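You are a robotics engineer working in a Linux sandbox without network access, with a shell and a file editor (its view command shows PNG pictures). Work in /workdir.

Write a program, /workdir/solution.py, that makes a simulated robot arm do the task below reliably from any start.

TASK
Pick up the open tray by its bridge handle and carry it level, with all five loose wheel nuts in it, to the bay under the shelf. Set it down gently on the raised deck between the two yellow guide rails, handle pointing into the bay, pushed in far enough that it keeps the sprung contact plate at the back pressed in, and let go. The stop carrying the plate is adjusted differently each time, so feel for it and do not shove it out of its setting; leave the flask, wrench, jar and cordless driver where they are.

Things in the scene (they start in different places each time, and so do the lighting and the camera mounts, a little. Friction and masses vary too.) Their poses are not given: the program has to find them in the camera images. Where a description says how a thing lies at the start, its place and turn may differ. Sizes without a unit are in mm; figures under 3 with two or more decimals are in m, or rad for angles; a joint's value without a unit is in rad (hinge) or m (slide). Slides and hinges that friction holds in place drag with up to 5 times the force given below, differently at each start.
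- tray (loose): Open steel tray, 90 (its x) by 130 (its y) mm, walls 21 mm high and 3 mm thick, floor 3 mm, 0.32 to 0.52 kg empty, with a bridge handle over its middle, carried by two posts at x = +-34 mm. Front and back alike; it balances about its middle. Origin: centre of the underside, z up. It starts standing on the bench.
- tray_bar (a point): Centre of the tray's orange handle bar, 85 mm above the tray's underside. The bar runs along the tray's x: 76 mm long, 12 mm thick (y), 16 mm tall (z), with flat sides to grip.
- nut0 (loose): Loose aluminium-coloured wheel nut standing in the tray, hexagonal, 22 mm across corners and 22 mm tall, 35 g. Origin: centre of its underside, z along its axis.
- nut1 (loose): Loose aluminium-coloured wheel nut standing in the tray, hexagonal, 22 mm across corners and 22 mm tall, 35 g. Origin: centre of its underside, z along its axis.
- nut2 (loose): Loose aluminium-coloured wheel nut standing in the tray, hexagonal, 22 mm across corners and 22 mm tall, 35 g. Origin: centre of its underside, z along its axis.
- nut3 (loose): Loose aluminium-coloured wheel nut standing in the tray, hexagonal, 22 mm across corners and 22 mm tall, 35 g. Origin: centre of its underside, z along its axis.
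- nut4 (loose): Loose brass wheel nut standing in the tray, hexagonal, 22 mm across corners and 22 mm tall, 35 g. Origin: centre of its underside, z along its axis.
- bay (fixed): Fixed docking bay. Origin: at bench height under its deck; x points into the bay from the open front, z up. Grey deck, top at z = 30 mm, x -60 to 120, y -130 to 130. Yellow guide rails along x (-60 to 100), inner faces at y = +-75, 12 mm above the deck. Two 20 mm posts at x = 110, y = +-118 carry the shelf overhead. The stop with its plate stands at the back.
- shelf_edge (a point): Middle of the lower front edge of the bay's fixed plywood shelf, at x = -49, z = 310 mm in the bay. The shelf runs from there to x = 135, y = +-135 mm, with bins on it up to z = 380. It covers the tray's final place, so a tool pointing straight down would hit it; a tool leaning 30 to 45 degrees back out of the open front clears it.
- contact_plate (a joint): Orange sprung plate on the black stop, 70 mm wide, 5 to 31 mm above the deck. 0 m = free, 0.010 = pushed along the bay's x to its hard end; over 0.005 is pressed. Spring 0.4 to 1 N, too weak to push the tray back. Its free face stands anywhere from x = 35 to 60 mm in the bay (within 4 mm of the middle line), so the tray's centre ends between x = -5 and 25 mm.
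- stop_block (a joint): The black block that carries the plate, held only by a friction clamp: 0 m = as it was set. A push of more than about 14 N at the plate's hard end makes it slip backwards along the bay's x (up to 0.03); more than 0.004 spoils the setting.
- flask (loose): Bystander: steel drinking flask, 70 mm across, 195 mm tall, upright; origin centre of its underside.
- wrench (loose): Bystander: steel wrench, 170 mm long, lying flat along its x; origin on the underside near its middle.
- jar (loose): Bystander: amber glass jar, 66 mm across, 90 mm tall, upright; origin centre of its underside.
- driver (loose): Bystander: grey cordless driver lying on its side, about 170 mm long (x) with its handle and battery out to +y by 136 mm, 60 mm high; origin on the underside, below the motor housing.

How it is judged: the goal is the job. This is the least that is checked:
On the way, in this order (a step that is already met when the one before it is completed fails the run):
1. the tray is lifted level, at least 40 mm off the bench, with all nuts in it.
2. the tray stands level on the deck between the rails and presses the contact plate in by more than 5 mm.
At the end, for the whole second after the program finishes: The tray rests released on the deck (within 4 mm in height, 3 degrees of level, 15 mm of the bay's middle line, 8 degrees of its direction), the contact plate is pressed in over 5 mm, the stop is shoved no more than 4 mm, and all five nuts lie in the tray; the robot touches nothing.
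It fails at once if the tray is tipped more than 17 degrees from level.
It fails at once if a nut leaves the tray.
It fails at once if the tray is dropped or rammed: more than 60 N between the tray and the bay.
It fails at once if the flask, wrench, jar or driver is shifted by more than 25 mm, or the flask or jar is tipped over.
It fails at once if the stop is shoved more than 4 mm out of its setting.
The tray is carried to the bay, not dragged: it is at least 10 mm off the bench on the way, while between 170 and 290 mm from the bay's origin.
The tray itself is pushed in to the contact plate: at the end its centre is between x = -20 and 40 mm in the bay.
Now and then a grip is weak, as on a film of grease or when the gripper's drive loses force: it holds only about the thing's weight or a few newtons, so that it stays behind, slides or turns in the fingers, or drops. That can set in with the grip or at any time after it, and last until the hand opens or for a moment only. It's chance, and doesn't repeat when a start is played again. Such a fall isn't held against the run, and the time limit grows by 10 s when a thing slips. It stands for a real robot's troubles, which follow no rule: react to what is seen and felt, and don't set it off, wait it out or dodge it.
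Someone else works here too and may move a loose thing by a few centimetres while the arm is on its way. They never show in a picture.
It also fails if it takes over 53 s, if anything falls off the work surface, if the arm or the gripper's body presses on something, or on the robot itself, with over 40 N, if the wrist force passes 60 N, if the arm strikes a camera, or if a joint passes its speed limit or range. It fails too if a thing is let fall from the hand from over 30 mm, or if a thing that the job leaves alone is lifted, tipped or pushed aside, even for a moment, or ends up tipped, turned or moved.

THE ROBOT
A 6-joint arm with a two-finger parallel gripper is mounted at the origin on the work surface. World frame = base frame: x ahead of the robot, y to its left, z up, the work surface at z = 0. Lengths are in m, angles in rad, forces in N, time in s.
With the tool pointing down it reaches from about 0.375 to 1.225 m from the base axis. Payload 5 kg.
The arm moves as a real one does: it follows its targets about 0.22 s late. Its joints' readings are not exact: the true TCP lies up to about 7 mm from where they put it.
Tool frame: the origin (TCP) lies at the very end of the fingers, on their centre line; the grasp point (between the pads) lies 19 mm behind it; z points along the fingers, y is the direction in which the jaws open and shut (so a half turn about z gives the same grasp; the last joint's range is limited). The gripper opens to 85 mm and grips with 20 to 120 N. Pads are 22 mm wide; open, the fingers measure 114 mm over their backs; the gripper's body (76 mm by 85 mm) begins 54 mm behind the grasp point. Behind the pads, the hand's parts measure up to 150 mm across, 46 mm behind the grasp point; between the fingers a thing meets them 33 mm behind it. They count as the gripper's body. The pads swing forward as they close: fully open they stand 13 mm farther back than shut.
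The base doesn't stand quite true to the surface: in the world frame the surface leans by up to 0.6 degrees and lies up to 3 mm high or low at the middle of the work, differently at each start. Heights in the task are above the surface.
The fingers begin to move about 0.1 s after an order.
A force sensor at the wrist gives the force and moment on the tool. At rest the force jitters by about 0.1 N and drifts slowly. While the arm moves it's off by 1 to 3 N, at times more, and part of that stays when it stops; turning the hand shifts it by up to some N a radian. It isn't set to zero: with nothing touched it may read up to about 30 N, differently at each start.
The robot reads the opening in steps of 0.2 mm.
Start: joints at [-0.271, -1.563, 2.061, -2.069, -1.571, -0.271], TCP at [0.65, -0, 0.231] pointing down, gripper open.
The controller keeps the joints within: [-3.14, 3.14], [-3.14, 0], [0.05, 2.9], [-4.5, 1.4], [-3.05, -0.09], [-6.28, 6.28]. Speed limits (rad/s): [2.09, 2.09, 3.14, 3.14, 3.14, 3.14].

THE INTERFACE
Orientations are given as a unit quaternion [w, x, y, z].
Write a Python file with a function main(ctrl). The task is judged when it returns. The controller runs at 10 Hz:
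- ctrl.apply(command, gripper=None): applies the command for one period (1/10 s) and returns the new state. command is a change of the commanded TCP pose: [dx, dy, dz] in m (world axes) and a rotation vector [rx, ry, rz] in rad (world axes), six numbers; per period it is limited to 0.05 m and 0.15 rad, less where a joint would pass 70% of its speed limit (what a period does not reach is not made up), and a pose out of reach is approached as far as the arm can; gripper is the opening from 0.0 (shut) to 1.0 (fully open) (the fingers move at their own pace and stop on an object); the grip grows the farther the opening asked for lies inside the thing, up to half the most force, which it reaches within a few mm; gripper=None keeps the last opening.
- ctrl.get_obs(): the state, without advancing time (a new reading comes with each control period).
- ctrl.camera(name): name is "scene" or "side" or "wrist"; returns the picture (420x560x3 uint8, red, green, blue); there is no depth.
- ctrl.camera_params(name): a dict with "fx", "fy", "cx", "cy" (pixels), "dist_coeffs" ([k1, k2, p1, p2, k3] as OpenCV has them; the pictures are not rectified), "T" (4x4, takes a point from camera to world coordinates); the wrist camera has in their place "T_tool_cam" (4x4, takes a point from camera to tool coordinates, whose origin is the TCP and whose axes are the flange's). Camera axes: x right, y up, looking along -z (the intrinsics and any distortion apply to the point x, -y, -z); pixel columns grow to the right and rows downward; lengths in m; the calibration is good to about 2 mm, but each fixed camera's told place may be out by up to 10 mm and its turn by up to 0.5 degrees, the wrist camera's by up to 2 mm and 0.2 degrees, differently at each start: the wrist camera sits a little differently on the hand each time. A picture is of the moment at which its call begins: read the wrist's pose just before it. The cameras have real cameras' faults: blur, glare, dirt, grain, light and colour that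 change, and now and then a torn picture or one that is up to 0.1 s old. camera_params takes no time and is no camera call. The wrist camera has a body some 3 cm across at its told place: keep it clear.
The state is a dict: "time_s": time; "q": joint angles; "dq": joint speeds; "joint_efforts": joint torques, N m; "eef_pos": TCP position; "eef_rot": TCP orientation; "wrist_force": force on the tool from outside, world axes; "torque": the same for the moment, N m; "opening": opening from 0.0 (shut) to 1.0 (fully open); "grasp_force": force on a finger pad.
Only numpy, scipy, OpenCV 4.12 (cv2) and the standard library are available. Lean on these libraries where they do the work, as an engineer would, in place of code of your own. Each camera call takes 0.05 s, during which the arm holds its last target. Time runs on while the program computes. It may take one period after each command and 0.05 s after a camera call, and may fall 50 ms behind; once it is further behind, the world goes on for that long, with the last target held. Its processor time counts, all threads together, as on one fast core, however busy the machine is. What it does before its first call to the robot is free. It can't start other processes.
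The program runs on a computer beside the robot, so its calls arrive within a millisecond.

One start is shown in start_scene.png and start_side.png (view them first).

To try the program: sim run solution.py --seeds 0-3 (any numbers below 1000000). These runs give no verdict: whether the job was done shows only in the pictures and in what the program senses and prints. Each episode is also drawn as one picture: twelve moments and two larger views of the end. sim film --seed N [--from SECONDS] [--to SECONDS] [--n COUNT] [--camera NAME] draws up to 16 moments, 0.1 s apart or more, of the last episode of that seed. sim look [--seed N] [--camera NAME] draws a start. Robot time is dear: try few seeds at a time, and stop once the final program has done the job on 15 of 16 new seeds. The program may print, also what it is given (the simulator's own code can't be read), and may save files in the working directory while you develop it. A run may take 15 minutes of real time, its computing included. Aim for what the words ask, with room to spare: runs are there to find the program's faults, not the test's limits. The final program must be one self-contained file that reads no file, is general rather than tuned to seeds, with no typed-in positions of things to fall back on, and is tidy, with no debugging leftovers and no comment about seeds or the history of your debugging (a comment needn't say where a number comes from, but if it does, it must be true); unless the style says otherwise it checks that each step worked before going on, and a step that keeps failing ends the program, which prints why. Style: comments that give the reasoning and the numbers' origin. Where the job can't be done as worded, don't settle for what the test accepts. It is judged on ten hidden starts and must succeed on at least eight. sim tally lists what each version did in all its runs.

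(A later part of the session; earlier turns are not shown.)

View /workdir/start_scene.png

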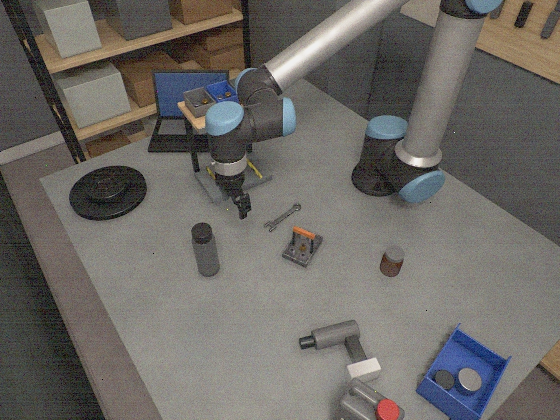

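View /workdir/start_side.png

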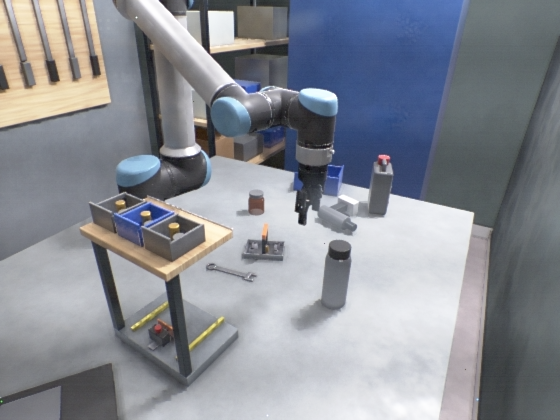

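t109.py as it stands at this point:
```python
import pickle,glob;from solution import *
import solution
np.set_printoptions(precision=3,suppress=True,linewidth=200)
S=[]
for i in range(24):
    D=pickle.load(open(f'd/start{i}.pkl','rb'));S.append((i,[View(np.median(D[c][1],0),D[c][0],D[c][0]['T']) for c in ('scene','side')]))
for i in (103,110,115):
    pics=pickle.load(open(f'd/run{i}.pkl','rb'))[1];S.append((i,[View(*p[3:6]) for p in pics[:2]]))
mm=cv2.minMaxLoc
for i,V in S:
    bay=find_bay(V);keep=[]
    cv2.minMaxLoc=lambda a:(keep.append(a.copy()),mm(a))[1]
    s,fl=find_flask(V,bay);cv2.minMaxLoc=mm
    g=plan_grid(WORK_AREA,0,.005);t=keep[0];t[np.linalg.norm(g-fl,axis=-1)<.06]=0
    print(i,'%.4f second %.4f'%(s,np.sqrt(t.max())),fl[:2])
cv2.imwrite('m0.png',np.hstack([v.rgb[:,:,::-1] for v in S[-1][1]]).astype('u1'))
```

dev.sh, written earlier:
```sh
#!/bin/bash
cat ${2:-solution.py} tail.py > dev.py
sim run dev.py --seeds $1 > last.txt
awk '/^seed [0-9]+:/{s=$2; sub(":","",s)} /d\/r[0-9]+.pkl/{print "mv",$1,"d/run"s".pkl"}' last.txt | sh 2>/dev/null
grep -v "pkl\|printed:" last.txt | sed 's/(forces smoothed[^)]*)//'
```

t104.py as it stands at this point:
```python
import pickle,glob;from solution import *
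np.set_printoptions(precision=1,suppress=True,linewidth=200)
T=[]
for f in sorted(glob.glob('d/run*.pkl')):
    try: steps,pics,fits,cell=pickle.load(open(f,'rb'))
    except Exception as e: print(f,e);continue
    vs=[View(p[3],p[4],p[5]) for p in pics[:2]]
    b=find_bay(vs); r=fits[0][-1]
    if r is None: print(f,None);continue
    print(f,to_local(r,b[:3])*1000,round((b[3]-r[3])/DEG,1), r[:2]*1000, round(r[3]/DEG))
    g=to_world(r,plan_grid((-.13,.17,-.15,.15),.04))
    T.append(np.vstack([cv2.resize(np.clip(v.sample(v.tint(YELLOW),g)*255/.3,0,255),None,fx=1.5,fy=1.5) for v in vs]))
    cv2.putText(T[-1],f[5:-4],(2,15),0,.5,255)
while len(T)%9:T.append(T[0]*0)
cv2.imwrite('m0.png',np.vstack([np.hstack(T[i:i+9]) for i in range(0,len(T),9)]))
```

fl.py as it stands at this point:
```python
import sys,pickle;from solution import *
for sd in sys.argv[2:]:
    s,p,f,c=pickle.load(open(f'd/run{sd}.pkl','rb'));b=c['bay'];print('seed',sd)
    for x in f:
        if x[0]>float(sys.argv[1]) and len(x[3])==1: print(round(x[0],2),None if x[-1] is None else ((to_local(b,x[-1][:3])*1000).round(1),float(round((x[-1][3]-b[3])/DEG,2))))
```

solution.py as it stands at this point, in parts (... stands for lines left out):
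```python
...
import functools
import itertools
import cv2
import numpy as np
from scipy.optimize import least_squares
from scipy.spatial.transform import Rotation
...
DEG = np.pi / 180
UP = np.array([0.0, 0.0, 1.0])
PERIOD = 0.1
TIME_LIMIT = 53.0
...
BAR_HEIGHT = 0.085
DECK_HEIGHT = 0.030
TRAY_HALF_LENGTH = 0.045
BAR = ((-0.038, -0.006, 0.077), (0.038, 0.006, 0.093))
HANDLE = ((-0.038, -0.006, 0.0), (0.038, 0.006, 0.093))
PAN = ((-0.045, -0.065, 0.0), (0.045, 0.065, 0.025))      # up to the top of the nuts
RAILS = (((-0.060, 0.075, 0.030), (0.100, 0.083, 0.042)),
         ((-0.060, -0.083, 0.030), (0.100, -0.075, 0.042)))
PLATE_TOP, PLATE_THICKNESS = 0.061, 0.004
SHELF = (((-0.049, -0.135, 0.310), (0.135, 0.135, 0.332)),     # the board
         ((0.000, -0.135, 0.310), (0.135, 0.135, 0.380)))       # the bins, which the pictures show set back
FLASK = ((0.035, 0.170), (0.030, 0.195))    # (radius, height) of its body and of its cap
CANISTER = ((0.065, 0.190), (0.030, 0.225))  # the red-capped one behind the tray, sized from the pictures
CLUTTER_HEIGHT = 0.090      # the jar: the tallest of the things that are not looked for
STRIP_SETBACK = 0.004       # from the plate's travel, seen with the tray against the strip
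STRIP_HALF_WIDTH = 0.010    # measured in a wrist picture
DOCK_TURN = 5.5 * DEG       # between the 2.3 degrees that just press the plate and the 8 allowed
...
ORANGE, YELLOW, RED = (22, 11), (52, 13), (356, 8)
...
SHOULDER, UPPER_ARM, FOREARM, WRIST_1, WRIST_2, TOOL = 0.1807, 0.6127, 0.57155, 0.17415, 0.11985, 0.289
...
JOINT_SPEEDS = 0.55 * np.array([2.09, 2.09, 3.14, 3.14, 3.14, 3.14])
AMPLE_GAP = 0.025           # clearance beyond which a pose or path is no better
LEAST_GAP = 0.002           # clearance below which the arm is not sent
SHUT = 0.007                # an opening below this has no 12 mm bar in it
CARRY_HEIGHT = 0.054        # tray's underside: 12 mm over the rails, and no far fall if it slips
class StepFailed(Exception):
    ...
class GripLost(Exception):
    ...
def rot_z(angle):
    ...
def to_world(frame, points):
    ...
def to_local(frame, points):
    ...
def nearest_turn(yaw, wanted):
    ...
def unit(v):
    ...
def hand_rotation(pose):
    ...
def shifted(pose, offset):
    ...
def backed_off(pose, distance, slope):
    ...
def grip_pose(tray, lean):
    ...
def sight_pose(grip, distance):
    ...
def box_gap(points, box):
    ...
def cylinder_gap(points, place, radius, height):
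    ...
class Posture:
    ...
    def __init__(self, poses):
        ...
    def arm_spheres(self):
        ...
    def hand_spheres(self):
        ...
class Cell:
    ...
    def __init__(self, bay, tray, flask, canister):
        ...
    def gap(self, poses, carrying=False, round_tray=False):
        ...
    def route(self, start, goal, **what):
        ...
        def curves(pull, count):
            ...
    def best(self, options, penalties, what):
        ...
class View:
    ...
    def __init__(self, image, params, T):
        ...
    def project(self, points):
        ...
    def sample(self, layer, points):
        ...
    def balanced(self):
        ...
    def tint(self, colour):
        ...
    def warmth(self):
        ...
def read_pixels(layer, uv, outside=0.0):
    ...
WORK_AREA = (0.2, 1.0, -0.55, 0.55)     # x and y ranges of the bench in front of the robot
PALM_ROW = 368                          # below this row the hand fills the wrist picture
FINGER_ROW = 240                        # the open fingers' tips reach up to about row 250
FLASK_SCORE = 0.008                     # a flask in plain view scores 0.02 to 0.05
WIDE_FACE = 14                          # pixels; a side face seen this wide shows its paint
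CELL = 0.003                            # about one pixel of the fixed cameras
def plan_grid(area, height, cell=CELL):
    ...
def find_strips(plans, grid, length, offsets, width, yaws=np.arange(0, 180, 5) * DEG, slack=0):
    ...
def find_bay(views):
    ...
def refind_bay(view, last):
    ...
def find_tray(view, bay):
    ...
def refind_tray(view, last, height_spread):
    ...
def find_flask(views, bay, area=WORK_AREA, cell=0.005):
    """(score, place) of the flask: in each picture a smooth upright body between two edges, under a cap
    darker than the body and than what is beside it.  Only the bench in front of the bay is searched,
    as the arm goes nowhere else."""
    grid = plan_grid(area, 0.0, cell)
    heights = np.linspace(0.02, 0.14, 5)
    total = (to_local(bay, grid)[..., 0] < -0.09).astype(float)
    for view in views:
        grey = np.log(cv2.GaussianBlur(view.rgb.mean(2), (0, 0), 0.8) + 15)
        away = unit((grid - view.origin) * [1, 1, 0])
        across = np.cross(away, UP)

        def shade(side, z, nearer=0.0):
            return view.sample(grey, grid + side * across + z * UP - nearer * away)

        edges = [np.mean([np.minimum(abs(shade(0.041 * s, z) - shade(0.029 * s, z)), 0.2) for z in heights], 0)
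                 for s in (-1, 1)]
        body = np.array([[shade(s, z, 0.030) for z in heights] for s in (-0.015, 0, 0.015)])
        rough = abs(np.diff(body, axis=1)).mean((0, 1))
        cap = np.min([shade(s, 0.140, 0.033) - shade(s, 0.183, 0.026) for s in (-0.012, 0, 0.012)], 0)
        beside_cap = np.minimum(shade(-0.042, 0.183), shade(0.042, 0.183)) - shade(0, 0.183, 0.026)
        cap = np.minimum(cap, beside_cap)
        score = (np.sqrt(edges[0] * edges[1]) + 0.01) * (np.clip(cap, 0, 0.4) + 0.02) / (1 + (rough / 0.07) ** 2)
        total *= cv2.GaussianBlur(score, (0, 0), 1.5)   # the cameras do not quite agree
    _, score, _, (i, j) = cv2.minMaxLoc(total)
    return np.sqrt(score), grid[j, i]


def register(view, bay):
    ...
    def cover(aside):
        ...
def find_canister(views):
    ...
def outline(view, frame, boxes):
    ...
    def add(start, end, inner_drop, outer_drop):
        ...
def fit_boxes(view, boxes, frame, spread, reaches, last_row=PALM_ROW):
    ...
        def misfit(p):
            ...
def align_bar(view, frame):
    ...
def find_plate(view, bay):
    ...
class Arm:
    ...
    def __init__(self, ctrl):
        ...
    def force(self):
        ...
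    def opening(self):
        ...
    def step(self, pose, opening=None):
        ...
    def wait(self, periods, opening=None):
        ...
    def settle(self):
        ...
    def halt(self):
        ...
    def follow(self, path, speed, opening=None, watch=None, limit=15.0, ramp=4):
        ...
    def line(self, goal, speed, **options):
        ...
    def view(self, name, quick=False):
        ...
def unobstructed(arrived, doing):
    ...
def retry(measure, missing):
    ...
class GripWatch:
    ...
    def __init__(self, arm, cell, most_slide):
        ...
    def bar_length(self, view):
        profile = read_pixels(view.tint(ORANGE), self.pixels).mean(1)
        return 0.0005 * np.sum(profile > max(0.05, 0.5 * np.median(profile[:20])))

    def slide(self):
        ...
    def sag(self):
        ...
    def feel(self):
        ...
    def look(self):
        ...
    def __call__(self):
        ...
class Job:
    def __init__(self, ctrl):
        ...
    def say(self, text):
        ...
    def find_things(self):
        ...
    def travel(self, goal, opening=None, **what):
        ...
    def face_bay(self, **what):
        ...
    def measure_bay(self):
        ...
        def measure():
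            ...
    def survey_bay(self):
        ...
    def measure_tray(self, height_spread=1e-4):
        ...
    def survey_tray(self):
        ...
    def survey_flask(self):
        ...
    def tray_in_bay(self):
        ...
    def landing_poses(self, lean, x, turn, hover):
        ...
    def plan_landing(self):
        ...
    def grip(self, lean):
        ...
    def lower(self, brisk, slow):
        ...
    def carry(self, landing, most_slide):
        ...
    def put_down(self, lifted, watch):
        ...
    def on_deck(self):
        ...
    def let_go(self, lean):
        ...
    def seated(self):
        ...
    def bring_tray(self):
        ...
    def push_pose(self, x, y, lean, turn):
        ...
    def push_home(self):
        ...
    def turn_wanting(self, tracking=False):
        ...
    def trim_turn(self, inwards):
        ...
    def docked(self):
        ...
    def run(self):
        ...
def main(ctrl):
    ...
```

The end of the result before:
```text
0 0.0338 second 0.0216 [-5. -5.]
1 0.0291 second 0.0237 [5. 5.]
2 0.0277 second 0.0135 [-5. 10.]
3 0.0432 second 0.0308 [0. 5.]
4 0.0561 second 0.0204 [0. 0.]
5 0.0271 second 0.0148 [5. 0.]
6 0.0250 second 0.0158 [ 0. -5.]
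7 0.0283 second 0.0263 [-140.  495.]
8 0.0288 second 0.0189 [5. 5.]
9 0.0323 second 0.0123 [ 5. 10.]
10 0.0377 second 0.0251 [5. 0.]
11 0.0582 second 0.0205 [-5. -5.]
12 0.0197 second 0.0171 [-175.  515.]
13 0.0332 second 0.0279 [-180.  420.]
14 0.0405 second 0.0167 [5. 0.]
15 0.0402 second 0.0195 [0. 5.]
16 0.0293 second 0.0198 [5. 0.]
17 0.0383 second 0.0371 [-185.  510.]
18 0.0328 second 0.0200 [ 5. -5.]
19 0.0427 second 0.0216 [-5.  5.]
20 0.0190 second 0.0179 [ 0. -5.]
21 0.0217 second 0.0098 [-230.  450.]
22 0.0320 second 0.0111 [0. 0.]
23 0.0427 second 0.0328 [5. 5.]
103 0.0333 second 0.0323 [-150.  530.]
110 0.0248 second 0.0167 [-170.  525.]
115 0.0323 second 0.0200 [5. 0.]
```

```bash
cd /workdir && python3 - <<'EOF'
s=open('solution.py').read()
def rep(a,b):
    global s
    assert s.count(a)==1,(s.count(a),a)
    s=s.replace(a,b)
rep("""        total *= cv2.GaussianBlur(score, (0, 0), 1.5)   # the cameras do not quite agree
""","""        score = cv2.GaussianBlur(score, (0, 0), 1.5)    # the cameras do not quite agree
        # Where the shelf stands in the line of sight, this camera cannot speak against the other.
        sight = view.origin - (grid + 0.14 * UP)
        at_shelf = view.origin - sight * (view.origin[2] - SHELF[0][1][2]) / sight[..., 2:]
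        hidden = box_gap(to_local(bay, at_shelf), SHELF[0]) < FLASK[0][0]
        total *= np.maximum(score, FLASK_SCORE * hidden)
""")
open('solution.py','w').write(s)
EOF
cat >> t109.py <<'EOF'
for v in V[1:]: v.rgb[215:290,300:335]=(220,190,150)
print('hidden',find_flask(V,bay))
EOF
python3 t109.py; awk 'length>120{print FNR": "length}' solution.py; sed -n '/^def find_flask/,/^def register/p' solution.py
```

```text
0 0.0387 second 0.0049 [0.695 0.05 ]
1 0.0215 second 0.0057 [0.775 0.085]
2 0.0292 second 0.0048 [0.745 0.03 ]
3 0.0427 second 0.0053 [0.785 0.06 ]
4 0.0542 second 0.0085 [0.765 0.03 ]
5 0.0326 second 0.0070 [0.77  0.035]
6 0.0240 second 0.0088 [0.76  0.085]
7 0.0341 second 0.0064 [ 0.735 -0.01 ]
8 0.0291 second 0.0041 [ 0.77 -0.01]
9 0.0314 second 0.0051 [0.76 0.06]
10 0.0344 second 0.0094 [0.74 0.07]
11 0.0319 second 0.0073 [0.755 0.015]
12 0.0165 second 0.0056 [0.765 0.01 ]
13 0.0380 second 0.0092 [0.725 0.07 ]
14 0.0261 second 0.0057 [0.805 0.035]
15 0.0361 second 0.0049 [0.76 0.04]
16 0.0243 second 0.0036 [0.8   0.035]
17 0.0341 second 0.0040 [ 0.74  -0.015]
18 0.0317 second 0.0127 [0.74 0.08]
19 0.0400 second 0.0069 [0.745 0.05 ]
20 0.0312 second 0.0117 [0.765 0.015]
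21 0.0193 second 0.0040 [0.785 0.03 ]
22 0.0423 second 0.0074 [0.7  0.04]
23 0.0391 second 0.0068 [0.77  0.055]
103 0.0225 second 0.0047 [0.705 0.   ]
110 0.0264 second 0.0053 [0.73 0.02]
115 0.0147 second 0.0068 [0.7 0. ]
hidden (np.float64(0.014693074183172734), array([0.7, 0. , 0. ]))
def find_flask(views, bay, area=WORK_AREA, cell=0.005):
    """(score, place) of the flask: in each picture a smooth upright body between two edges, under a cap
    darker than the body and than what is beside it.  Only the bench in front of the bay is searched,
    as the arm goes nowhere else."""
    grid = plan_grid(area, 0.0, cell)
    heights = np.linspace(0.02, 0.14, 5)
    total = (to_local(bay, grid)[..., 0] < -0.09).astype(float)
    for view in views:
        grey = np.log(cv2.GaussianBlur(view.rgb.mean(2), (0, 0), 0.8) + 15)
        away = unit((grid - view.origin) * [1, 1, 0])
        across = np.cross(away, UP)

        def shade(side, z, nearer=0.0):
            return view.sample(grey, grid + side * across + z * UP - nearer * away)

        edges = [np.mean([np.minimum(abs(shade(0.041 * s, z) - shade(0.029 * s, z)), 0.2) for z in heights], 0)
                 for s in (-1, 1)]
        body = np.array([[shade(s, z, 0.030) for z in heights] for s in (-0.015, 0, 0.015)])
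        rough = abs(np.diff(body, axis=1)).mean((0, 1))
        cap = np.min([shade(s, 0.140, 0.033) - shade(s, 0.183, 0.026) for s in (-0.012, 0, 0.012)], 0)
        beside_cap = np.minimum(shade(-0.042, 0.183), shade(0.042, 0.183)) - shade(0, 0.183, 0.026)
        cap = np.minimum(cap, beside_cap)
        score = (np.sqrt(edges[0] * edges[1]) + 0.01) * (np.clip(cap, 0, 0.4) + 0.02) / (1 + (rough / 0.07) ** 2)
        score = cv2.GaussianBlur(score, (0, 0), 1.5)    # the cameras do not quite agree
        # Where the shelf stands in the line of sight, this camera cannot speak against the other.
        sight = view.origin - (grid + 0.14 * UP)
        at_shelf = view.origin - sight * (view.origin[2] - SHELF[0][1][2]) / sight[..., 2:]
        hidden = box_gap(to_local(bay, at_shelf), SHELF[0]) < FLASK[0][0]
        total *= np.maximum(score, FLASK_SCORE * hidden)
    _, score, _, (i, j) = cv2.minMaxLoc(total)
    return np.sqrt(score), grid[j, i]


def register(view, bay):
```

```bash
cd /workdir && cat > t111.py <<'EOF'
import pickle,glob,v69;from solution import *
np.set_printoptions(precision=0,suppress=True,linewidth=200)
for f in sorted(glob.glob('d/run*.pkl')):
    steps,pics,fits,cell=pickle.load(open(f,'rb'))
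    P=[p for p in pics if p[1]!='wrist']
    if len(P)<4: continue
    V=[View(*p[3:6]) for p in P[:2]];s,fl=find_flask(V,find_bay(V));bay=fits[0][-1]
    W=[register(View(*p[3:5],np.array(p[4]['T'])),bay) for p in P[2:4]];x,y,_=fl;a=(x-.07,x+.07,y-.07,y+.07)
    s1,f1=v69.find_flask(W,bay,a,.003);s2,f2=find_flask(W,bay,a,.003)
    print(f[5:-4],'%.3f %.3f'%(s1,s2),(f1-fl)[:2]*1e3,(f2-fl)[:2]*1e3)
EOF
python3 t111.py; md5sum solution.py; sim run solution.py --seeds 200-203 | sed 's/(forces smoothed[^)]*)//' | tee fin5.txt
```

```text
0 0.037 0.037 [14. -4.] [14. -4.]
1 0.029 0.029 [ -1. -13.] [ -1. -13.]
10 0.022 0.022 [  5. -13.] [  5. -13.]
11 0.043 0.043 [-1.  2.] [-1.  2.]
110 0.028 0.028 [  2. -10.] [  2. -10.]
115 0.012 0.020 [ 5. 17.] [-1. 14.]
12 0.023 0.023 [ 5. -4.] [ 5. -4.]
13 0.042 0.042 [11. -4.] [11. -4.]
14 0.056 0.056 [  5. -22.] [  5. -22.]
15 0.056 0.056 [  5. -10.] [  5. -10.]
16 0.044 0.044 [  2. -19.] [  2. -19.]
17 0.055 0.055 [-4. -1.] [-4. -1.]
18 0.022 0.022 [  5. -10.] [  5. -10.]
19 0.054 0.054 [2. 2.] [2. 2.]
2 0.039 0.039 [ -4. -10.] [ -4. -10.]
21 0.028 0.028 [ 5. -1.] [ 5. -1.]
22 0.047 0.047 [ 14. -10.] [ 14. -10.]
3 0.065 0.065 [-1.  2.] [-1.  2.]
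4 0.060 0.060 [8. 2.] [8. 2.]
5 0.038 0.038 [ 2. -1.] [ 2. -1.]
6 0.039 0.039 [-4. -4.] [-4. -4.]
7 0.035 0.035 [ 14. -10.] [ 14. -10.]
8 0.044 0.044 [-7. 14.] [-7. 14.]
9 0.038 0.038 [  2. -10.] [  2. -10.]
ed5d46430df7b30ac91972550f5a746d  solution.py
seed 200: ran (33.86 s, 0.96 s of it while the program computed)
  peaks : {'wrist_N': 6.74, 'joint_speed': 0.49}
  printed:
      3.7 s  bay measured, plate at x = 36.7 mm
      5.6 s  lean 58 deg, landing at x = -42 mm, turned 6.8 deg
     12.3 s  tray lifted, 7.2 N
     18.7 s  tray set down, +0.5 mm from the expected height
     20.3 s  pushing with lean 46 deg, turned 20 deg
     27.6 s  stop felt +4.3 mm from where it was seen
     32.4 s  plate pressed 6.8 mm, tray -1.5 mm off the middle, turned 5.2 deg
    done: the tray is docked
seed 201: ran (34.56 s, 0.91 s of it while the program computed)
  peaks : {'wrist_N': 8.87, 'joint_speed': 0.43}
  printed:
      3.5 s  bay measured, plate at x = 57.5 mm
      5.8 s  lean 52 deg, landing at x = -22 mm, turned 5.5 deg
     11.5 s  tray lifted, 7.9 N
     18.6 s  tray set down, +0.6 mm from the expected height
     20.2 s  pushing with lean 46 deg, turned 0 deg
     28.2 s  stop felt +5.5 mm from where it was seen
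     33.1 s  plate pressed 6.4 mm, tray -0.7 mm off the middle, turned 4.8 deg
    done: the tray is docked
seed 202: ran (51.91 s, 0.86 s of it while the program computed)
  peaks : {'wrist_N': 8.9, 'joint_speed': 0.45}
  printed:
      3.4 s  bay measured, plate at x = 41.3 mm
      5.5 s  lean 52 deg, landing at x = -22 mm, turned 5.5 deg
     11.8 s  tray lifted, 6.9 N
     19.3 s  the tray slid in the fingers
     22.2 s  lean 52 deg, landing at x = -22 mm, turned 5.5 deg
     28.3 s  tray lifted, 6.6 N
     33.8 s  tray set down, +2.7 mm from the expected height
     35.4 s  pushing with lean 46 deg, turned 0 deg
     42.8 s  stop felt +5.8 mm from where it was seen
     42.9 s  trimming the tray's turn by +1.0 deg
     50.5 s  plate pressed 6.3 mm, tray +0.7 mm off the middle, turned 5.4 deg
    done: the tray is docked
seed 203: ran (34.7 s, 1.0 s of it while the program computed)
  peaks : {'wrist_N': 7.33, 'joint_speed': 0.49}
  printed:
      3.7 s  bay measured, plate at x = 53.3 mm
      5.8 s  lean 66 deg, landing at x = -32 mm, turned 5.5 deg
     12.7 s  tray lifted, 7.5 N
     19.6 s  tray set down, +0.1 mm from the expected height
     21.2 s  pushing with lean 54 deg, turned 10 deg
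     28.5 s  stop felt +4.3 mm from where it was seen
     33.2 s  plate pressed 6.2 mm, tray -0.5 mm off the middle, turned 5.4 deg
    done: the tray is docked
seed 200 drawn, picture: /workdir/pics/film_83_200.png
seed 201 drawn, picture: /workdir/pics/film_83_201.png
seed 202 drawn, picture: /workdir/pics/film_83_202.png
seed 203 drawn, picture: /workdir/pics/film_83_203.png
4 run
```

```bash
cd /workdir && sim film --seed 202 --from 12 --to 19.5 --n 16 --camera wrist; sim run solution.py --seeds 204-209 | sed 's/(forces smoothed[^)]*)//' | tee fin6.txt
```

View /workdir/pics/part_10_202.png

```text
picture: /workdir/pics/part_10_202.png
seed 204: ran (33.36 s, 0.91 s of it while the program computed)
  peaks : {'wrist_N': 6.56, 'joint_speed': 0.5}
  printed:
      3.6 s  bay measured, plate at x = 60.3 mm
      5.2 s  lean 56 deg, landing at x = -42 mm, turned 6.8 deg
     11.1 s  tray lifted, 6.9 N
     16.7 s  tray set down, +1.1 mm from the expected height
     18.3 s  pushing with lean 46 deg, turned 20 deg
     27.2 s  stop felt +5.8 mm from where it was seen
     31.9 s  plate pressed 6.0 mm, tray -0.6 mm off the middle, turned 5.2 deg
    done: the tray is docked
seed 205: ran (33.11 s, 0.91 s of it while the program computed)
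  peaks : {'wrist_N': 7.35, 'joint_speed': 0.42}
  printed:
      3.5 s  bay measured, plate at x = 45.4 mm
      5.5 s  lean 56 deg, landing at x = -22 mm, turned 5.5 deg
     11.2 s  tray lifted, 7.5 N
     17.9 s  tray set down, +0.1 mm from the expected height
     19.5 s  pushing with lean 46 deg, turned 0 deg
     26.8 s  stop felt +4.6 mm from where it was seen
     31.7 s  plate pressed 6.2 mm, tray +0.5 mm off the middle, turned 4.9 deg
    done: the tray is docked
seed 206: ran (33.12 s, 0.82 s of it while the program computed)
  peaks : {'wrist_N': 9.69, 'joint_speed': 0.42}
  printed:
      3.4 s  bay measured, plate at x = 51.0 mm
      5.4 s  lean 52 deg, landing at x = -22 mm, turned 5.5 deg
     11.6 s  tray lifted, 7.7 N
     18.1 s  tray set down, +1.0 mm from the expected height
     19.7 s  pushing with lean 46 deg, turned 0 deg
     26.8 s  stop felt +4.3 mm from where it was seen
     31.7 s  plate pressed 7.4 mm, tray -0.4 mm off the middle, turned 5.4 deg
    done: the tray is docked
seed 207: stopped at 63.00 s: out of time (63.0 s, 0.9 s of it while the program computed)
  peaks : {'wrist_N': 6.82, 'joint_speed': 0.44}
  printed:
      3.4 s  bay measured, plate at x = 52.1 mm
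      4.8 s  lean 60 deg, landing at x = -22 mm, turned 5.5 deg
     11.3 s  the tray slid in the fingers
     14.3 s  lean 60 deg, landing at x = -22 mm, turned 5.5 deg
     28.9 s  the tray slid in the fingers
     31.9 s  lean 60 deg, landing at x = -22 mm, turned 5.5 deg
     44.6 s  the tray slid in the fingers
     47.6 s  lean 60 deg, landing at x = -22 mm, turned 5.5 deg
     54.6 s  tray lifted, 7.8 N
     60.5 s  tray set down, -0.5 mm from the expected height
     62.1 s  pushing with lean 50 deg, turned 0 deg
seed 208: ran (36.42 s, 0.82 s of it while the program computed)
  peaks : {'wrist_N': 8.85, 'joint_speed': 0.44}
  printed:
      3.3 s  bay measured, plate at x = 42.3 mm
      5.5 s  lean 52 deg, landing at x = -22 mm, turned 5.5 deg
     11.7 s  tray lifted, 7.5 N
     18.7 s  tray set down, +0.1 mm from the expected height
     20.3 s  pushing with lean 46 deg, turned 0 deg
     27.2 s  stop felt +4.3 mm from where it was seen
     27.3 s  trimming the tray's turn by +1.8 deg
     35.0 s  plate pressed 6.7 mm, tray -1.5 mm off the middle, turned 4.2 deg
    done: the tray is docked
seed 209: ran (34.98 s, 0.83 s of it while the program computed)
  peaks : {'wrist_N': 8.12, 'joint_speed': 0.51}
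  printed:
      3.6 s  bay measured, plate at x = 38.1 mm
      5.6 s  lean 66 deg, landing at x = -42 mm, turned 5.5 deg
     12.7 s  tray lifted, 6.2 N
     19.2 s  tray set down, -0.8 mm from the expected height
     20.8 s  pushing with lean 46 deg, turned 25 deg
     28.8 s  stop felt +5.5 mm from where it was seen
     33.5 s  plate pressed 6.7 mm, tray +0.4 mm off the middle, turned 5.2 deg
    done: the tray is docked
seed 204 drawn, picture: /workdir/pics/film_89_204.png
seed 205 drawn, picture: /workdir/pics/film_89_205.png
seed 206 drawn, picture: /workdir/pics/film_89_206.png
seed 207 drawn, picture: /workdir/pics/film_89_207.png
seed 208 drawn, picture: /workdir/pics/film_89_208.png
seed 209 drawn, picture: /workdir/pics/film_89_209.png
6 run
```

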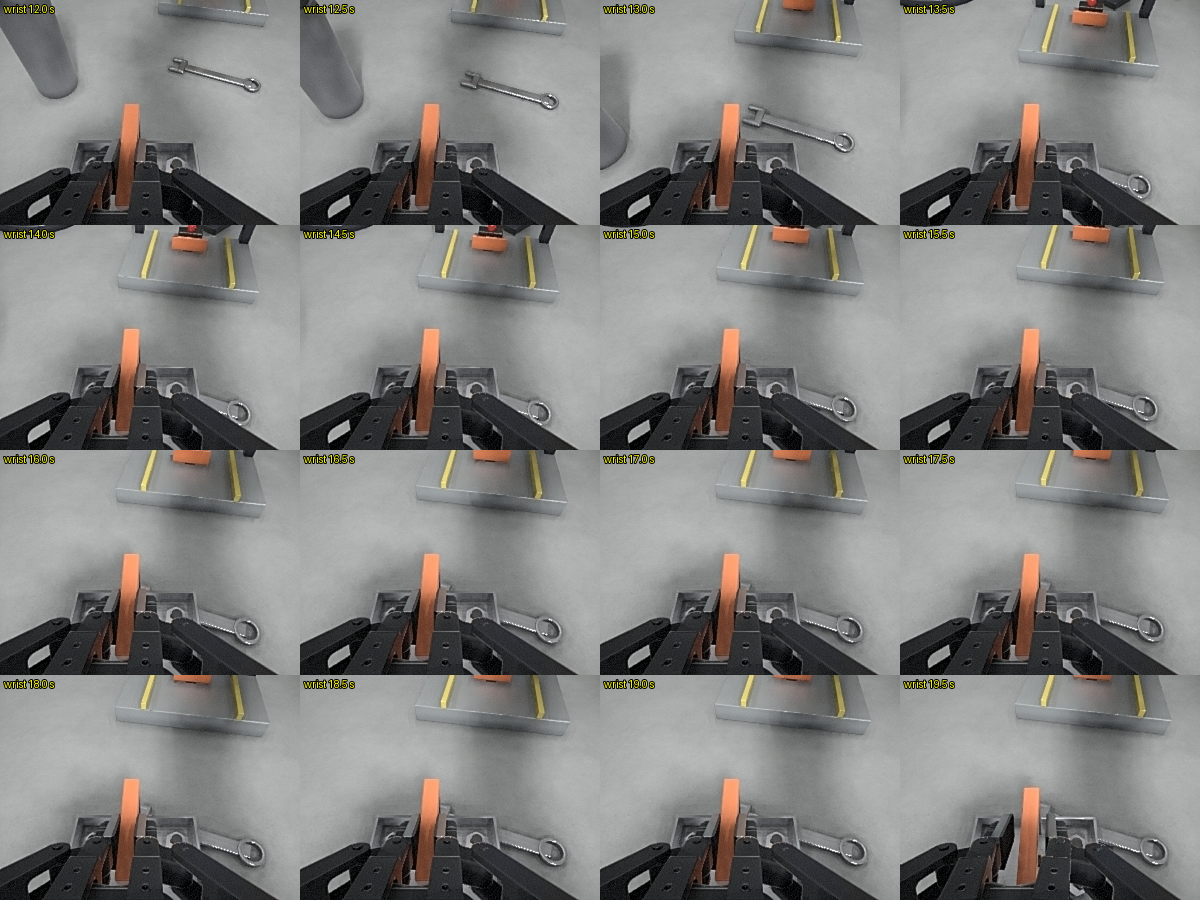

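```bash
cd /workdir && sim film --seed 207 --from 19 --to 29.5 --n 16 --camera wrist; sim film --seed 207 --from 36 --to 45 --n 16 --camera wrist;  sim film --seed 207 --from 9.5 --to 11.8 --n 16 --camera wrist; sim film --seed 202 --from 19 --to 29 --n 16 --camera wrist
```

View /workdir/pics/part_11_207.png

View /workdir/pics/part_12_207.png

View /workdir/pics/part_14_202.png

```text
picture: /workdir/pics/part_11_207.png
picture: /workdir/pics/part_12_207.png
picture: /workdir/pics/part_13_207.png
picture: /workdir/pics/part_14_202.png
```

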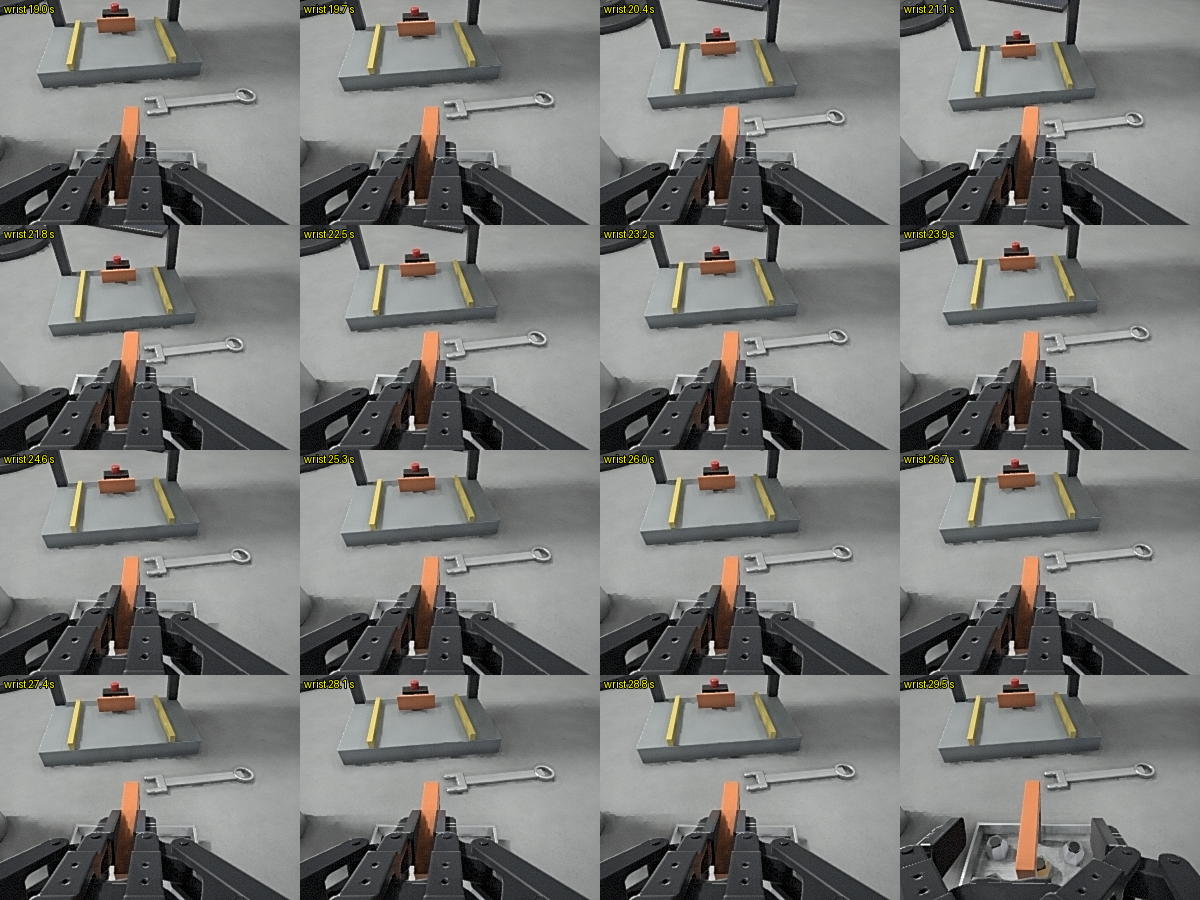

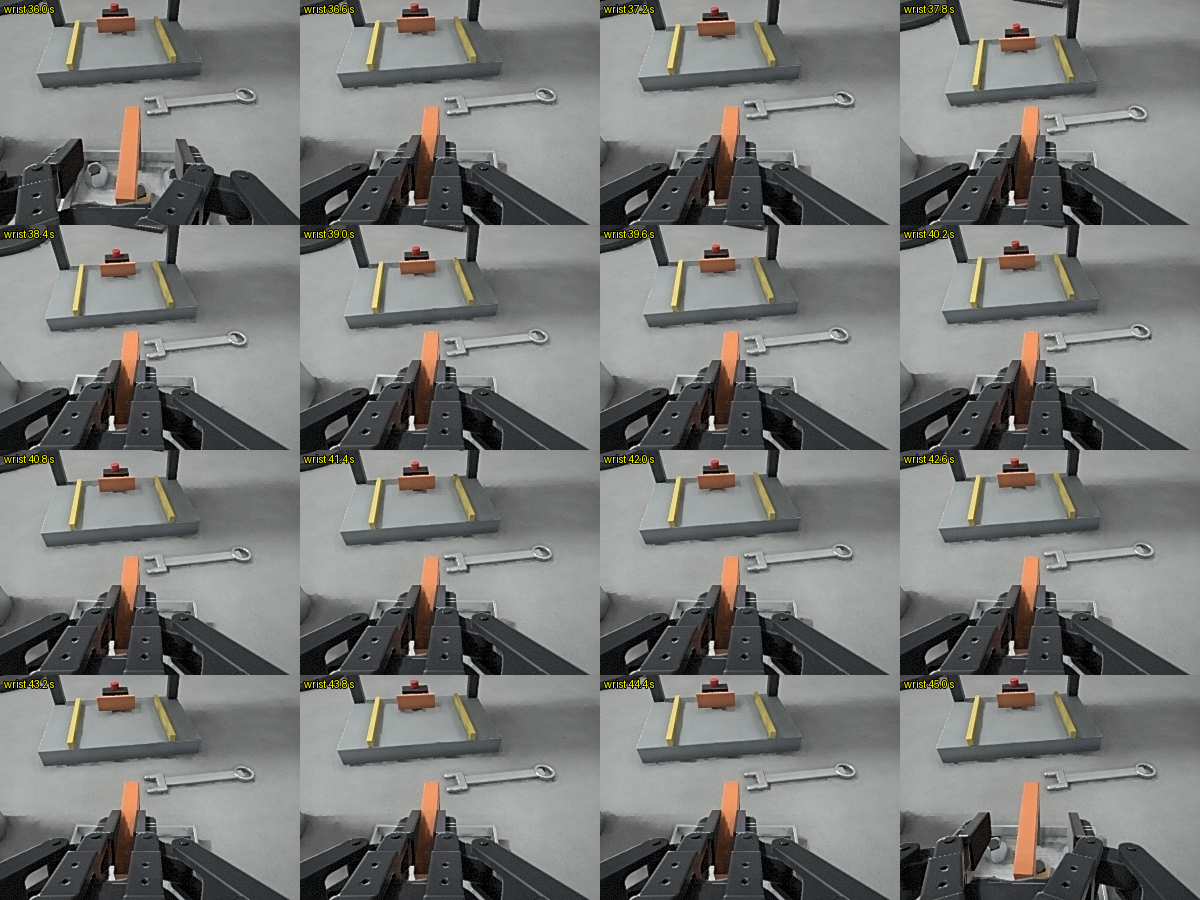

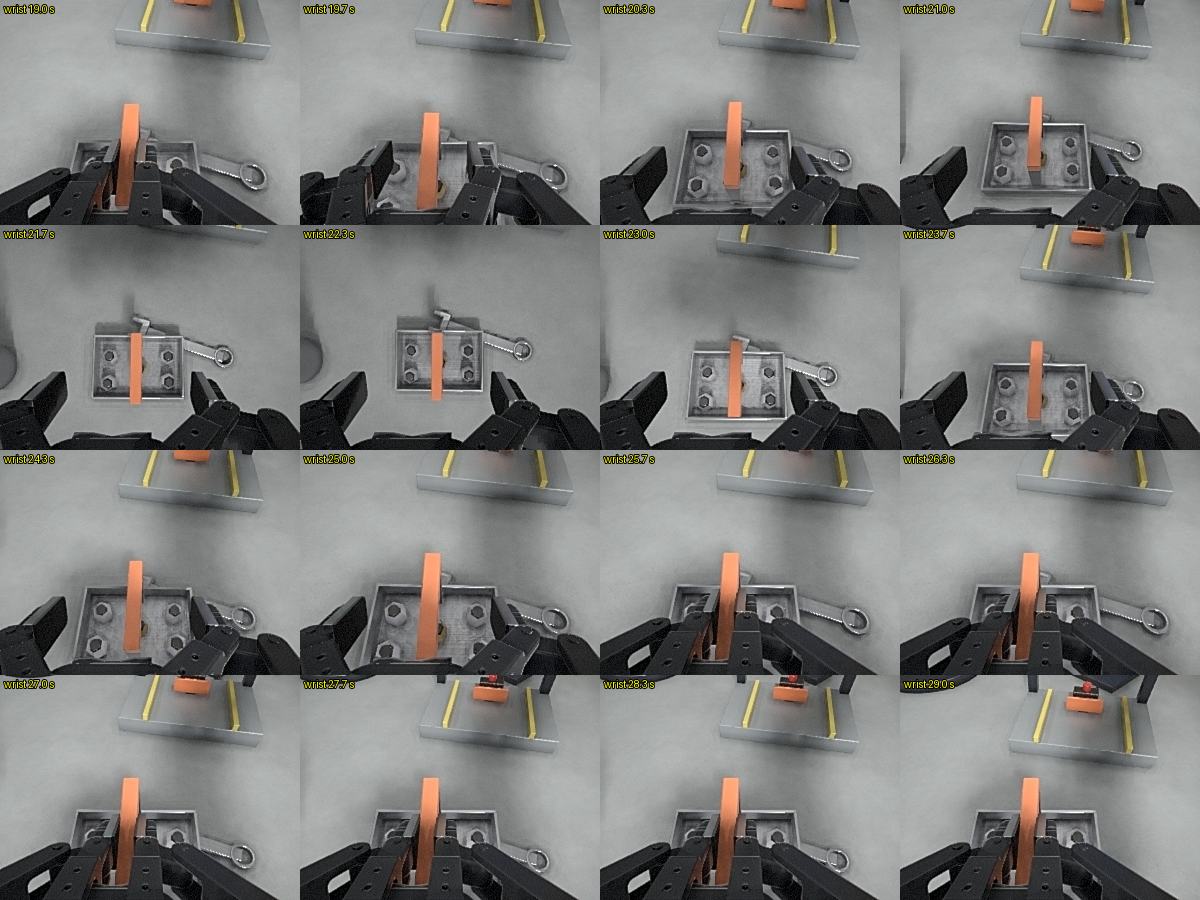

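```bash
cd /workdir && ./dev.sh 207 | grep -v "gap\|flask"; ./dev.sh 202 | grep -v "gap\|flask"
```

```text
seed 207: ran (44.03 s, 1.02 s of it while the program computed)
  peaks : {'wrist_N': 8.06, 'joint_speed': 0.44}
      3.4 s  bay measured, plate at x = 52.5 mm
      4.9 s  lean 60 deg, landing at x = -22 mm, turned 5.5 deg
     13.2 s  the tray slid in the fingers
     16.2 s  lean 60 deg, landing at x = -22 mm, turned 5.5 deg
     23.1 s  tray lifted, 7.3 N
     28.9 s  tray set down, -0.4 mm from the expected height
     30.5 s  pushing with lean 50 deg, turned 0 deg
     37.7 s  stop felt +3.7 mm from where it was seen
     42.5 s  plate pressed 6.2 mm, tray +0.7 mm off the middle, turned 4.7 deg
    done: the tray is docked
          slides 2.5 3.0 3.0 0.0 0.0 6.5 -0.5 -1.0 1.0 6.5 0.5
seed 207 drawn, picture: /workdir/pics/film_90_207.png
1 run
seed 202: stopped at 63.00 s: out of time (63.0 s, 0.9 s of it while the program computed)
  peaks : {'wrist_N': 7.78, 'joint_speed': 0.32}
      3.4 s  bay measured, plate at x = 41.2 mm
      5.5 s  lean 52 deg, landing at x = -22 mm, turned 5.5 deg
     16.5 s  the tray slid in the fingers
     19.4 s  lean 52 deg, landing at x = -22 mm, turned 5.5 deg
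     25.4 s  tray lifted, 6.8 N
     32.9 s  the tray slid in the fingers
     35.8 s  lean 52 deg, landing at x = -22 mm, turned 5.5 deg
     47.7 s  the tray slid in the fingers
     50.6 s  lean 52 deg, landing at x = -22 mm, turned 5.5 deg
     59.6 s  the tray slid in the fingers
     62.5 s  lean 52 deg, landing at x = -22 mm, turned 5.5 deg
          slides 0.0 -0.5 -0.5 4.5 4.5 4.5 0.0 0.0 0.0 0.0 0.0 0.0 -0.5 -0.5 -0.5 5.0 16.5 7.5 1.5 13.5 0.0 6.0 16.5 8.0 -0.5 5.0 16.0 -0.5
seed 202 drawn, picture: /workdir/pics/film_91_202.png
1 run
```

```bash
cd /workdir && cat > t112.py <<'EOF'
import pickle,sys;from solution import *
T=[]
for sd in sys.argv[1:]:
  steps,pics,fits,cell=pickle.load(open(f'd/run{sd}.pkl','rb'))
  for k,p in enumerate(pics):
    if p[1]=='wrist' and (p[2]==1 or (k+1<len(pics) and pics[k+1][2]==1)):
        v=View(*p[3:6]);im=p[3][150:330,205:285,::-1].copy();t=(np.clip(v.tint(ORANGE)[150:330,205:285]*500,0,255)).astype('u1')
        cv2.putText(im,'%.1f%s'%(p[0],'*' if p[2]==3 else ''),(2,12),0,.45,(0,255,0));T.append(np.vstack([im,cv2.cvtColor(t,8)]))
while len(T)%20:T.append(T[0]*0)
cv2.imwrite('m0.png',np.vstack([np.hstack(T[i:i+20]) for i in range(0,len(T),20)]))
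EOF
python3 t112.py 207 202
```

View /workdir/m0.png

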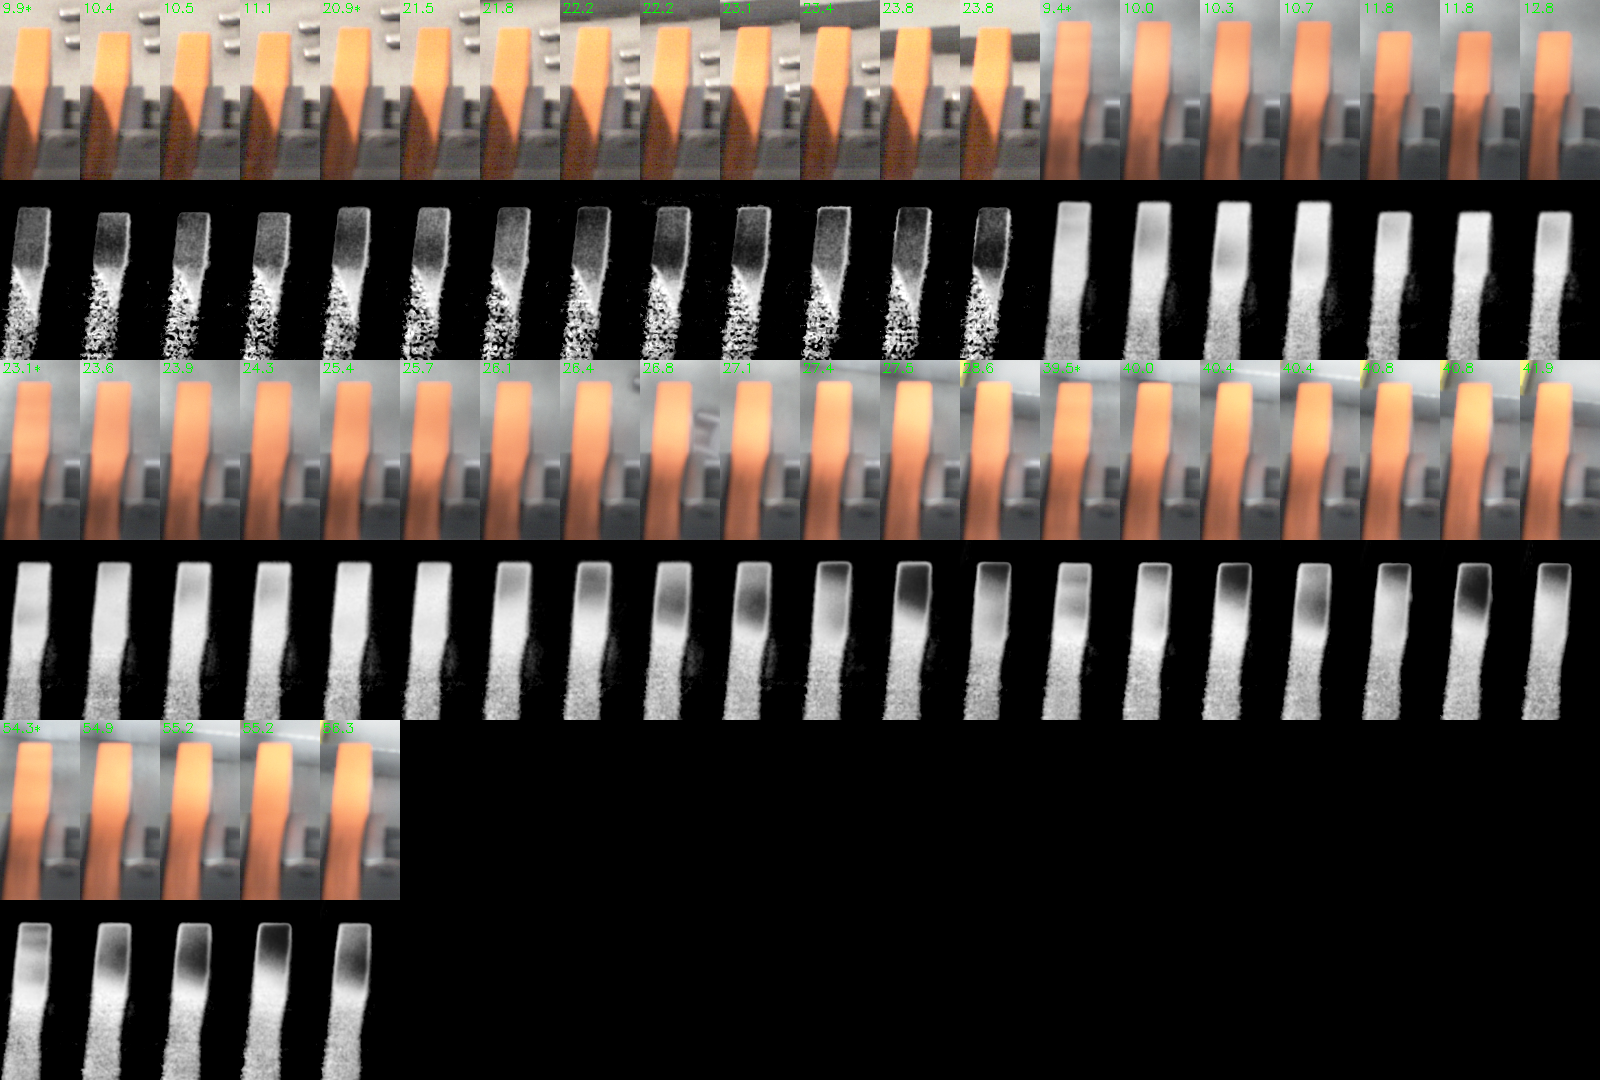

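```bash
cd /workdir && cp solution.py v83.py && python3 - <<'EOF'
s=open('solution.py').read()
def rep(a,b):
    global s
    assert s.count(a)==1,(s.count(a),a)
    s=s.replace(a,b)
rep("""        profile = read_pixels(view.tint(ORANGE), self.pixels).mean(1)
        return 0.0005 * np.sum(profile > max(0.05, 0.5 * np.median(profile[:20])))
""","""        \"\"\"Where the paint ends.  Hue is no guide, as strong light clips the red and turns the bar yellow.
        Warmth as a share of brightness bears both that and shadow; the steepest fall there is the edge.\"\"\"
        warmth, red = (read_pixels(layer, self.pixels).mean(1) for layer in (view.warmth(), view.balanced[..., 0]))
        painted = np.flatnonzero(warmth > 0.15 * (red + 30))
        if len(painted) == 0:
            return 0.0
        fall = np.r_[0, 0, warmth[:-4] - warmth[4:], 0, 0]
        return 0.0005 * np.argmax(fall * (abs(np.arange(len(fall)) - painted[-1]) < 7))
""")
open('solution.py','w').write(s)
EOF
cat > t113.py <<'EOF'
import pickle,glob,v83,solution;from solution import *
class A: pass
for f in sorted(glob.glob('d/run*.pkl')):
  steps,pics,fits,cell=pickle.load(open(f,'rb'))
  for k,p in enumerate(pics[:-1]):
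    if p[1]=='wrist' and p[2]==3 and pics[k+1][2]==1 and not any(x[1]==k for x in fits):
        tray=[x[-1] for x in fits if x[1]<k and len(x[3])==1 and x[-1] is not None][-1]
        L=[]
        for q in pics[k+1:]:
            if q[2]!=1:break
            L.append(View(*q[3:6]))
        for m in (v83,solution):
            a=A();a.view=lambda n:View(*p[3:6]);c=A();c.tray=tray;w=m.GripWatch(a,c,0)
            print(f[5:-4].ljust(4),m.__name__[:3],'%4.1f |'%(w.length*1e3),*['%4.1f'%((w.length-w.bar_length(v))*1e3) for v in L])
EOF
python3 t113.py
```

```text
0    v83 29.0 |  0.0  0.5  0.5  0.5  0.5  0.0  0.0  0.5
0    sol 28.0 |  0.0  0.0  0.0  0.0  0.0  0.0  0.0 -0.5
1    v83 28.5 |  0.0  0.0  0.0  0.0  0.0  0.0  0.5  0.5  0.0
1    sol 28.0 |  0.0  0.0  0.0  0.0  0.0  0.0  0.0  0.0 -0.5
10   v83 28.5 |  3.0
10   sol 28.0 |  3.0
10   v83 28.5 |  0.0 -0.5 -0.5 -0.5 -0.5 -0.5 -1.0 -1.0 -0.5
10   sol 28.0 |  0.0 -0.5 -1.0 -1.0 -1.0 -0.5 -0.5 -1.0 -1.0
11   v83 28.0 |  0.5  0.0  0.0  0.0  0.0  0.0  0.0 -0.5  0.0  0.0 -0.5
11   sol 28.0 |  0.0  0.0  0.0  0.0  0.0  0.0  0.0  0.0  0.0  0.0 28.0
110  v83 28.5 |  0.5  0.5  0.5  0.0  0.0  0.0  0.0 -0.5 -0.5  0.0
110  sol 28.0 |  0.0  0.0  0.0  0.0  0.0  0.0 -0.5 -0.5 -0.5  0.0
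115  v83 28.0 |  0.0  0.0  0.0  0.0 -0.5 -0.5 -0.5  0.0 -1.0
115  sol 28.0 |  0.0  0.0  0.0  0.0  0.0  0.0 -0.5  0.0 -0.5
12   v83 28.0 |  2.5  3.0  3.0  3.0  3.0  3.0  2.5  2.5  2.5  2.5
12   sol 28.0 |  3.0  3.0  3.0  3.0  3.0  3.0  2.5  2.5  3.0 28.0
13   v83 28.5 |  0.5  0.5  0.5  0.0  0.0  0.0  0.0  0.0  0.0  0.0
13   sol 28.0 |  0.0  0.0  0.0  0.0  0.0  0.0 -0.5 -0.5 -0.5  0.0
14   v83 28.0 |  0.0 -0.5  0.0 -0.5 -0.5 -0.5 -0.5 -1.0
14   sol 28.0 |  0.0  0.0  0.0  0.0  0.0 -0.5 -0.5 -0.5
15   v83 28.0 |  0.0  0.0  0.0  0.0  0.0  0.0 -0.5  0.0
15   sol 28.0 |  0.0  0.0  0.0  0.0  0.0  0.0 -0.5  0.0
16   v83 28.0 |  0.0  0.0 -0.5 -0.5 -0.5 -0.5 -0.5 -0.5
16   sol 28.0 |  0.0  0.0  0.0  0.0  0.0 -0.5 -0.5  0.0
17   v83 28.5 |  0.5  0.5  0.0  0.0  0.5  0.0  0.0  0.0  0.0  0.0
17   sol 28.0 |  0.0  0.0  0.0  0.0  0.0  0.0 -0.5 -0.5 -0.5 -0.5
19   v83 28.0 |  0.0 -0.5 -0.5  0.0 -0.5 -0.5  0.0  0.5
19   sol 27.5 |  0.0  0.0  0.0  0.0  0.0  0.0  0.0  0.0
19   v83 28.5 |  0.0  0.5  0.5  0.5  0.5
19   sol 28.0 |  0.0  0.0  0.0  0.0  0.0
2    v83 28.0 |  0.0  0.0  0.0  0.0 -0.5  0.0 -0.5 -0.5
2    sol 28.0 |  0.0  0.0  0.0  0.0  0.0  0.0  0.0  0.0
202  v83 28.0 |  0.0 -0.5 -0.5  4.5  4.5  4.5
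202  sol 28.0 |  0.0  0.0  0.0  4.5  4.5  4.5
202  v83 28.0 |  0.0  0.0  0.0  0.0  0.0  0.0 -0.5 -0.5 -0.5  5.0 16.5  7.5
202  sol 28.0 |  0.0  0.0  0.0  0.0  0.0  0.0  0.0  0.0  0.0 -0.5 -0.5  0.0
202  v83 28.0 |  1.5 13.5  0.0  6.0 16.5  8.0
202  sol 28.5 |  0.0  0.5  0.5  0.5  0.5  0.5
202  v83 28.0 | -0.5  5.0 16.0 -0.5
202  sol 28.5 |  0.0  0.5  0.5  0.5
207  v83 28.5 |  2.5  3.0  3.0
207  sol 28.0 |  3.0  3.0  3.0
207  v83 28.5 |  0.0  0.0  6.5 -0.5 -1.0  1.0  6.5  0.5
207  sol 28.0 |  0.0  0.0  0.0  0.0 -0.5 -1.0  0.0  0.0
21   v83 28.0 |  0.0 -0.5 -0.5 -0.5  0.0 -0.5  0.0 -0.5 28.0
21   sol 28.0 |  0.0  0.0  0.0  0.0  0.0  0.0  0.0 -0.5 28.0
21   v83 28.0 | -0.5 -0.5 -0.5 -0.5 -0.5 -0.5 -0.5
21   sol 28.0 |  0.0  0.0  0.0  0.0  0.0  0.0 -19.0
22   v83 28.5 |  0.0  0.0  0.0  0.0  0.0  0.0  0.0  0.0  0.0  0.0  0.0
22   sol 28.0 |  0.0  0.0  0.0  0.0  0.0  0.0  0.0  0.0  0.0 -0.5  0.0
3    v83 28.5 |  0.5  0.5  0.5  0.0  0.5  0.5  0.0  0.5  0.0  0.0  0.0
3    sol 28.0 |  0.0  0.0  0.0  0.0  0.0  0.0  0.0  0.0  0.0  0.0 -0.5
4    v83 28.0 |  0.0  0.0  0.0  0.0  0.0  0.0 -0.5  0.0 -0.5  0.0
4    sol 28.0 |  0.0  0.0  0.0  0.0  0.0  0.0 -0.5  0.0 -0.5  0.0
5    v83 28.0 |  0.0  0.0 -0.5  0.5  0.0  0.0  0.0 -0.5 -0.5
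5    sol 28.0 |  0.0  0.0  0.0  0.5  0.0  0.0  0.0  0.0  0.0
6    v83 27.5 |  0.0  0.5  0.5  0.0  0.5  0.0  0.5 -1.0
6    sol 28.0 |  0.0  0.0  0.0  0.0  0.0  0.0  0.0 -0.5
7    v83 28.5 |  0.5  0.0  0.5  0.0  0.5  0.0  0.0  0.5  0.0
7    sol 28.0 |  0.0  0.0  0.0  0.0  0.0  0.0  0.0  0.0 28.0
8    v83 28.5 |  0.0  0.0  0.0  0.0  0.0  0.0  0.5
8    sol 28.0 |  0.0 -0.5 -0.5 -0.5 -0.5 -0.5  0.0
9    v83 28.5 |  0.0  0.0  0.0  0.0  0.0  0.0  0.0 -0.5
9    sol 28.0 |  0.0  0.0  0.0  0.0  0.0  0.0 -0.5 -21.0
```

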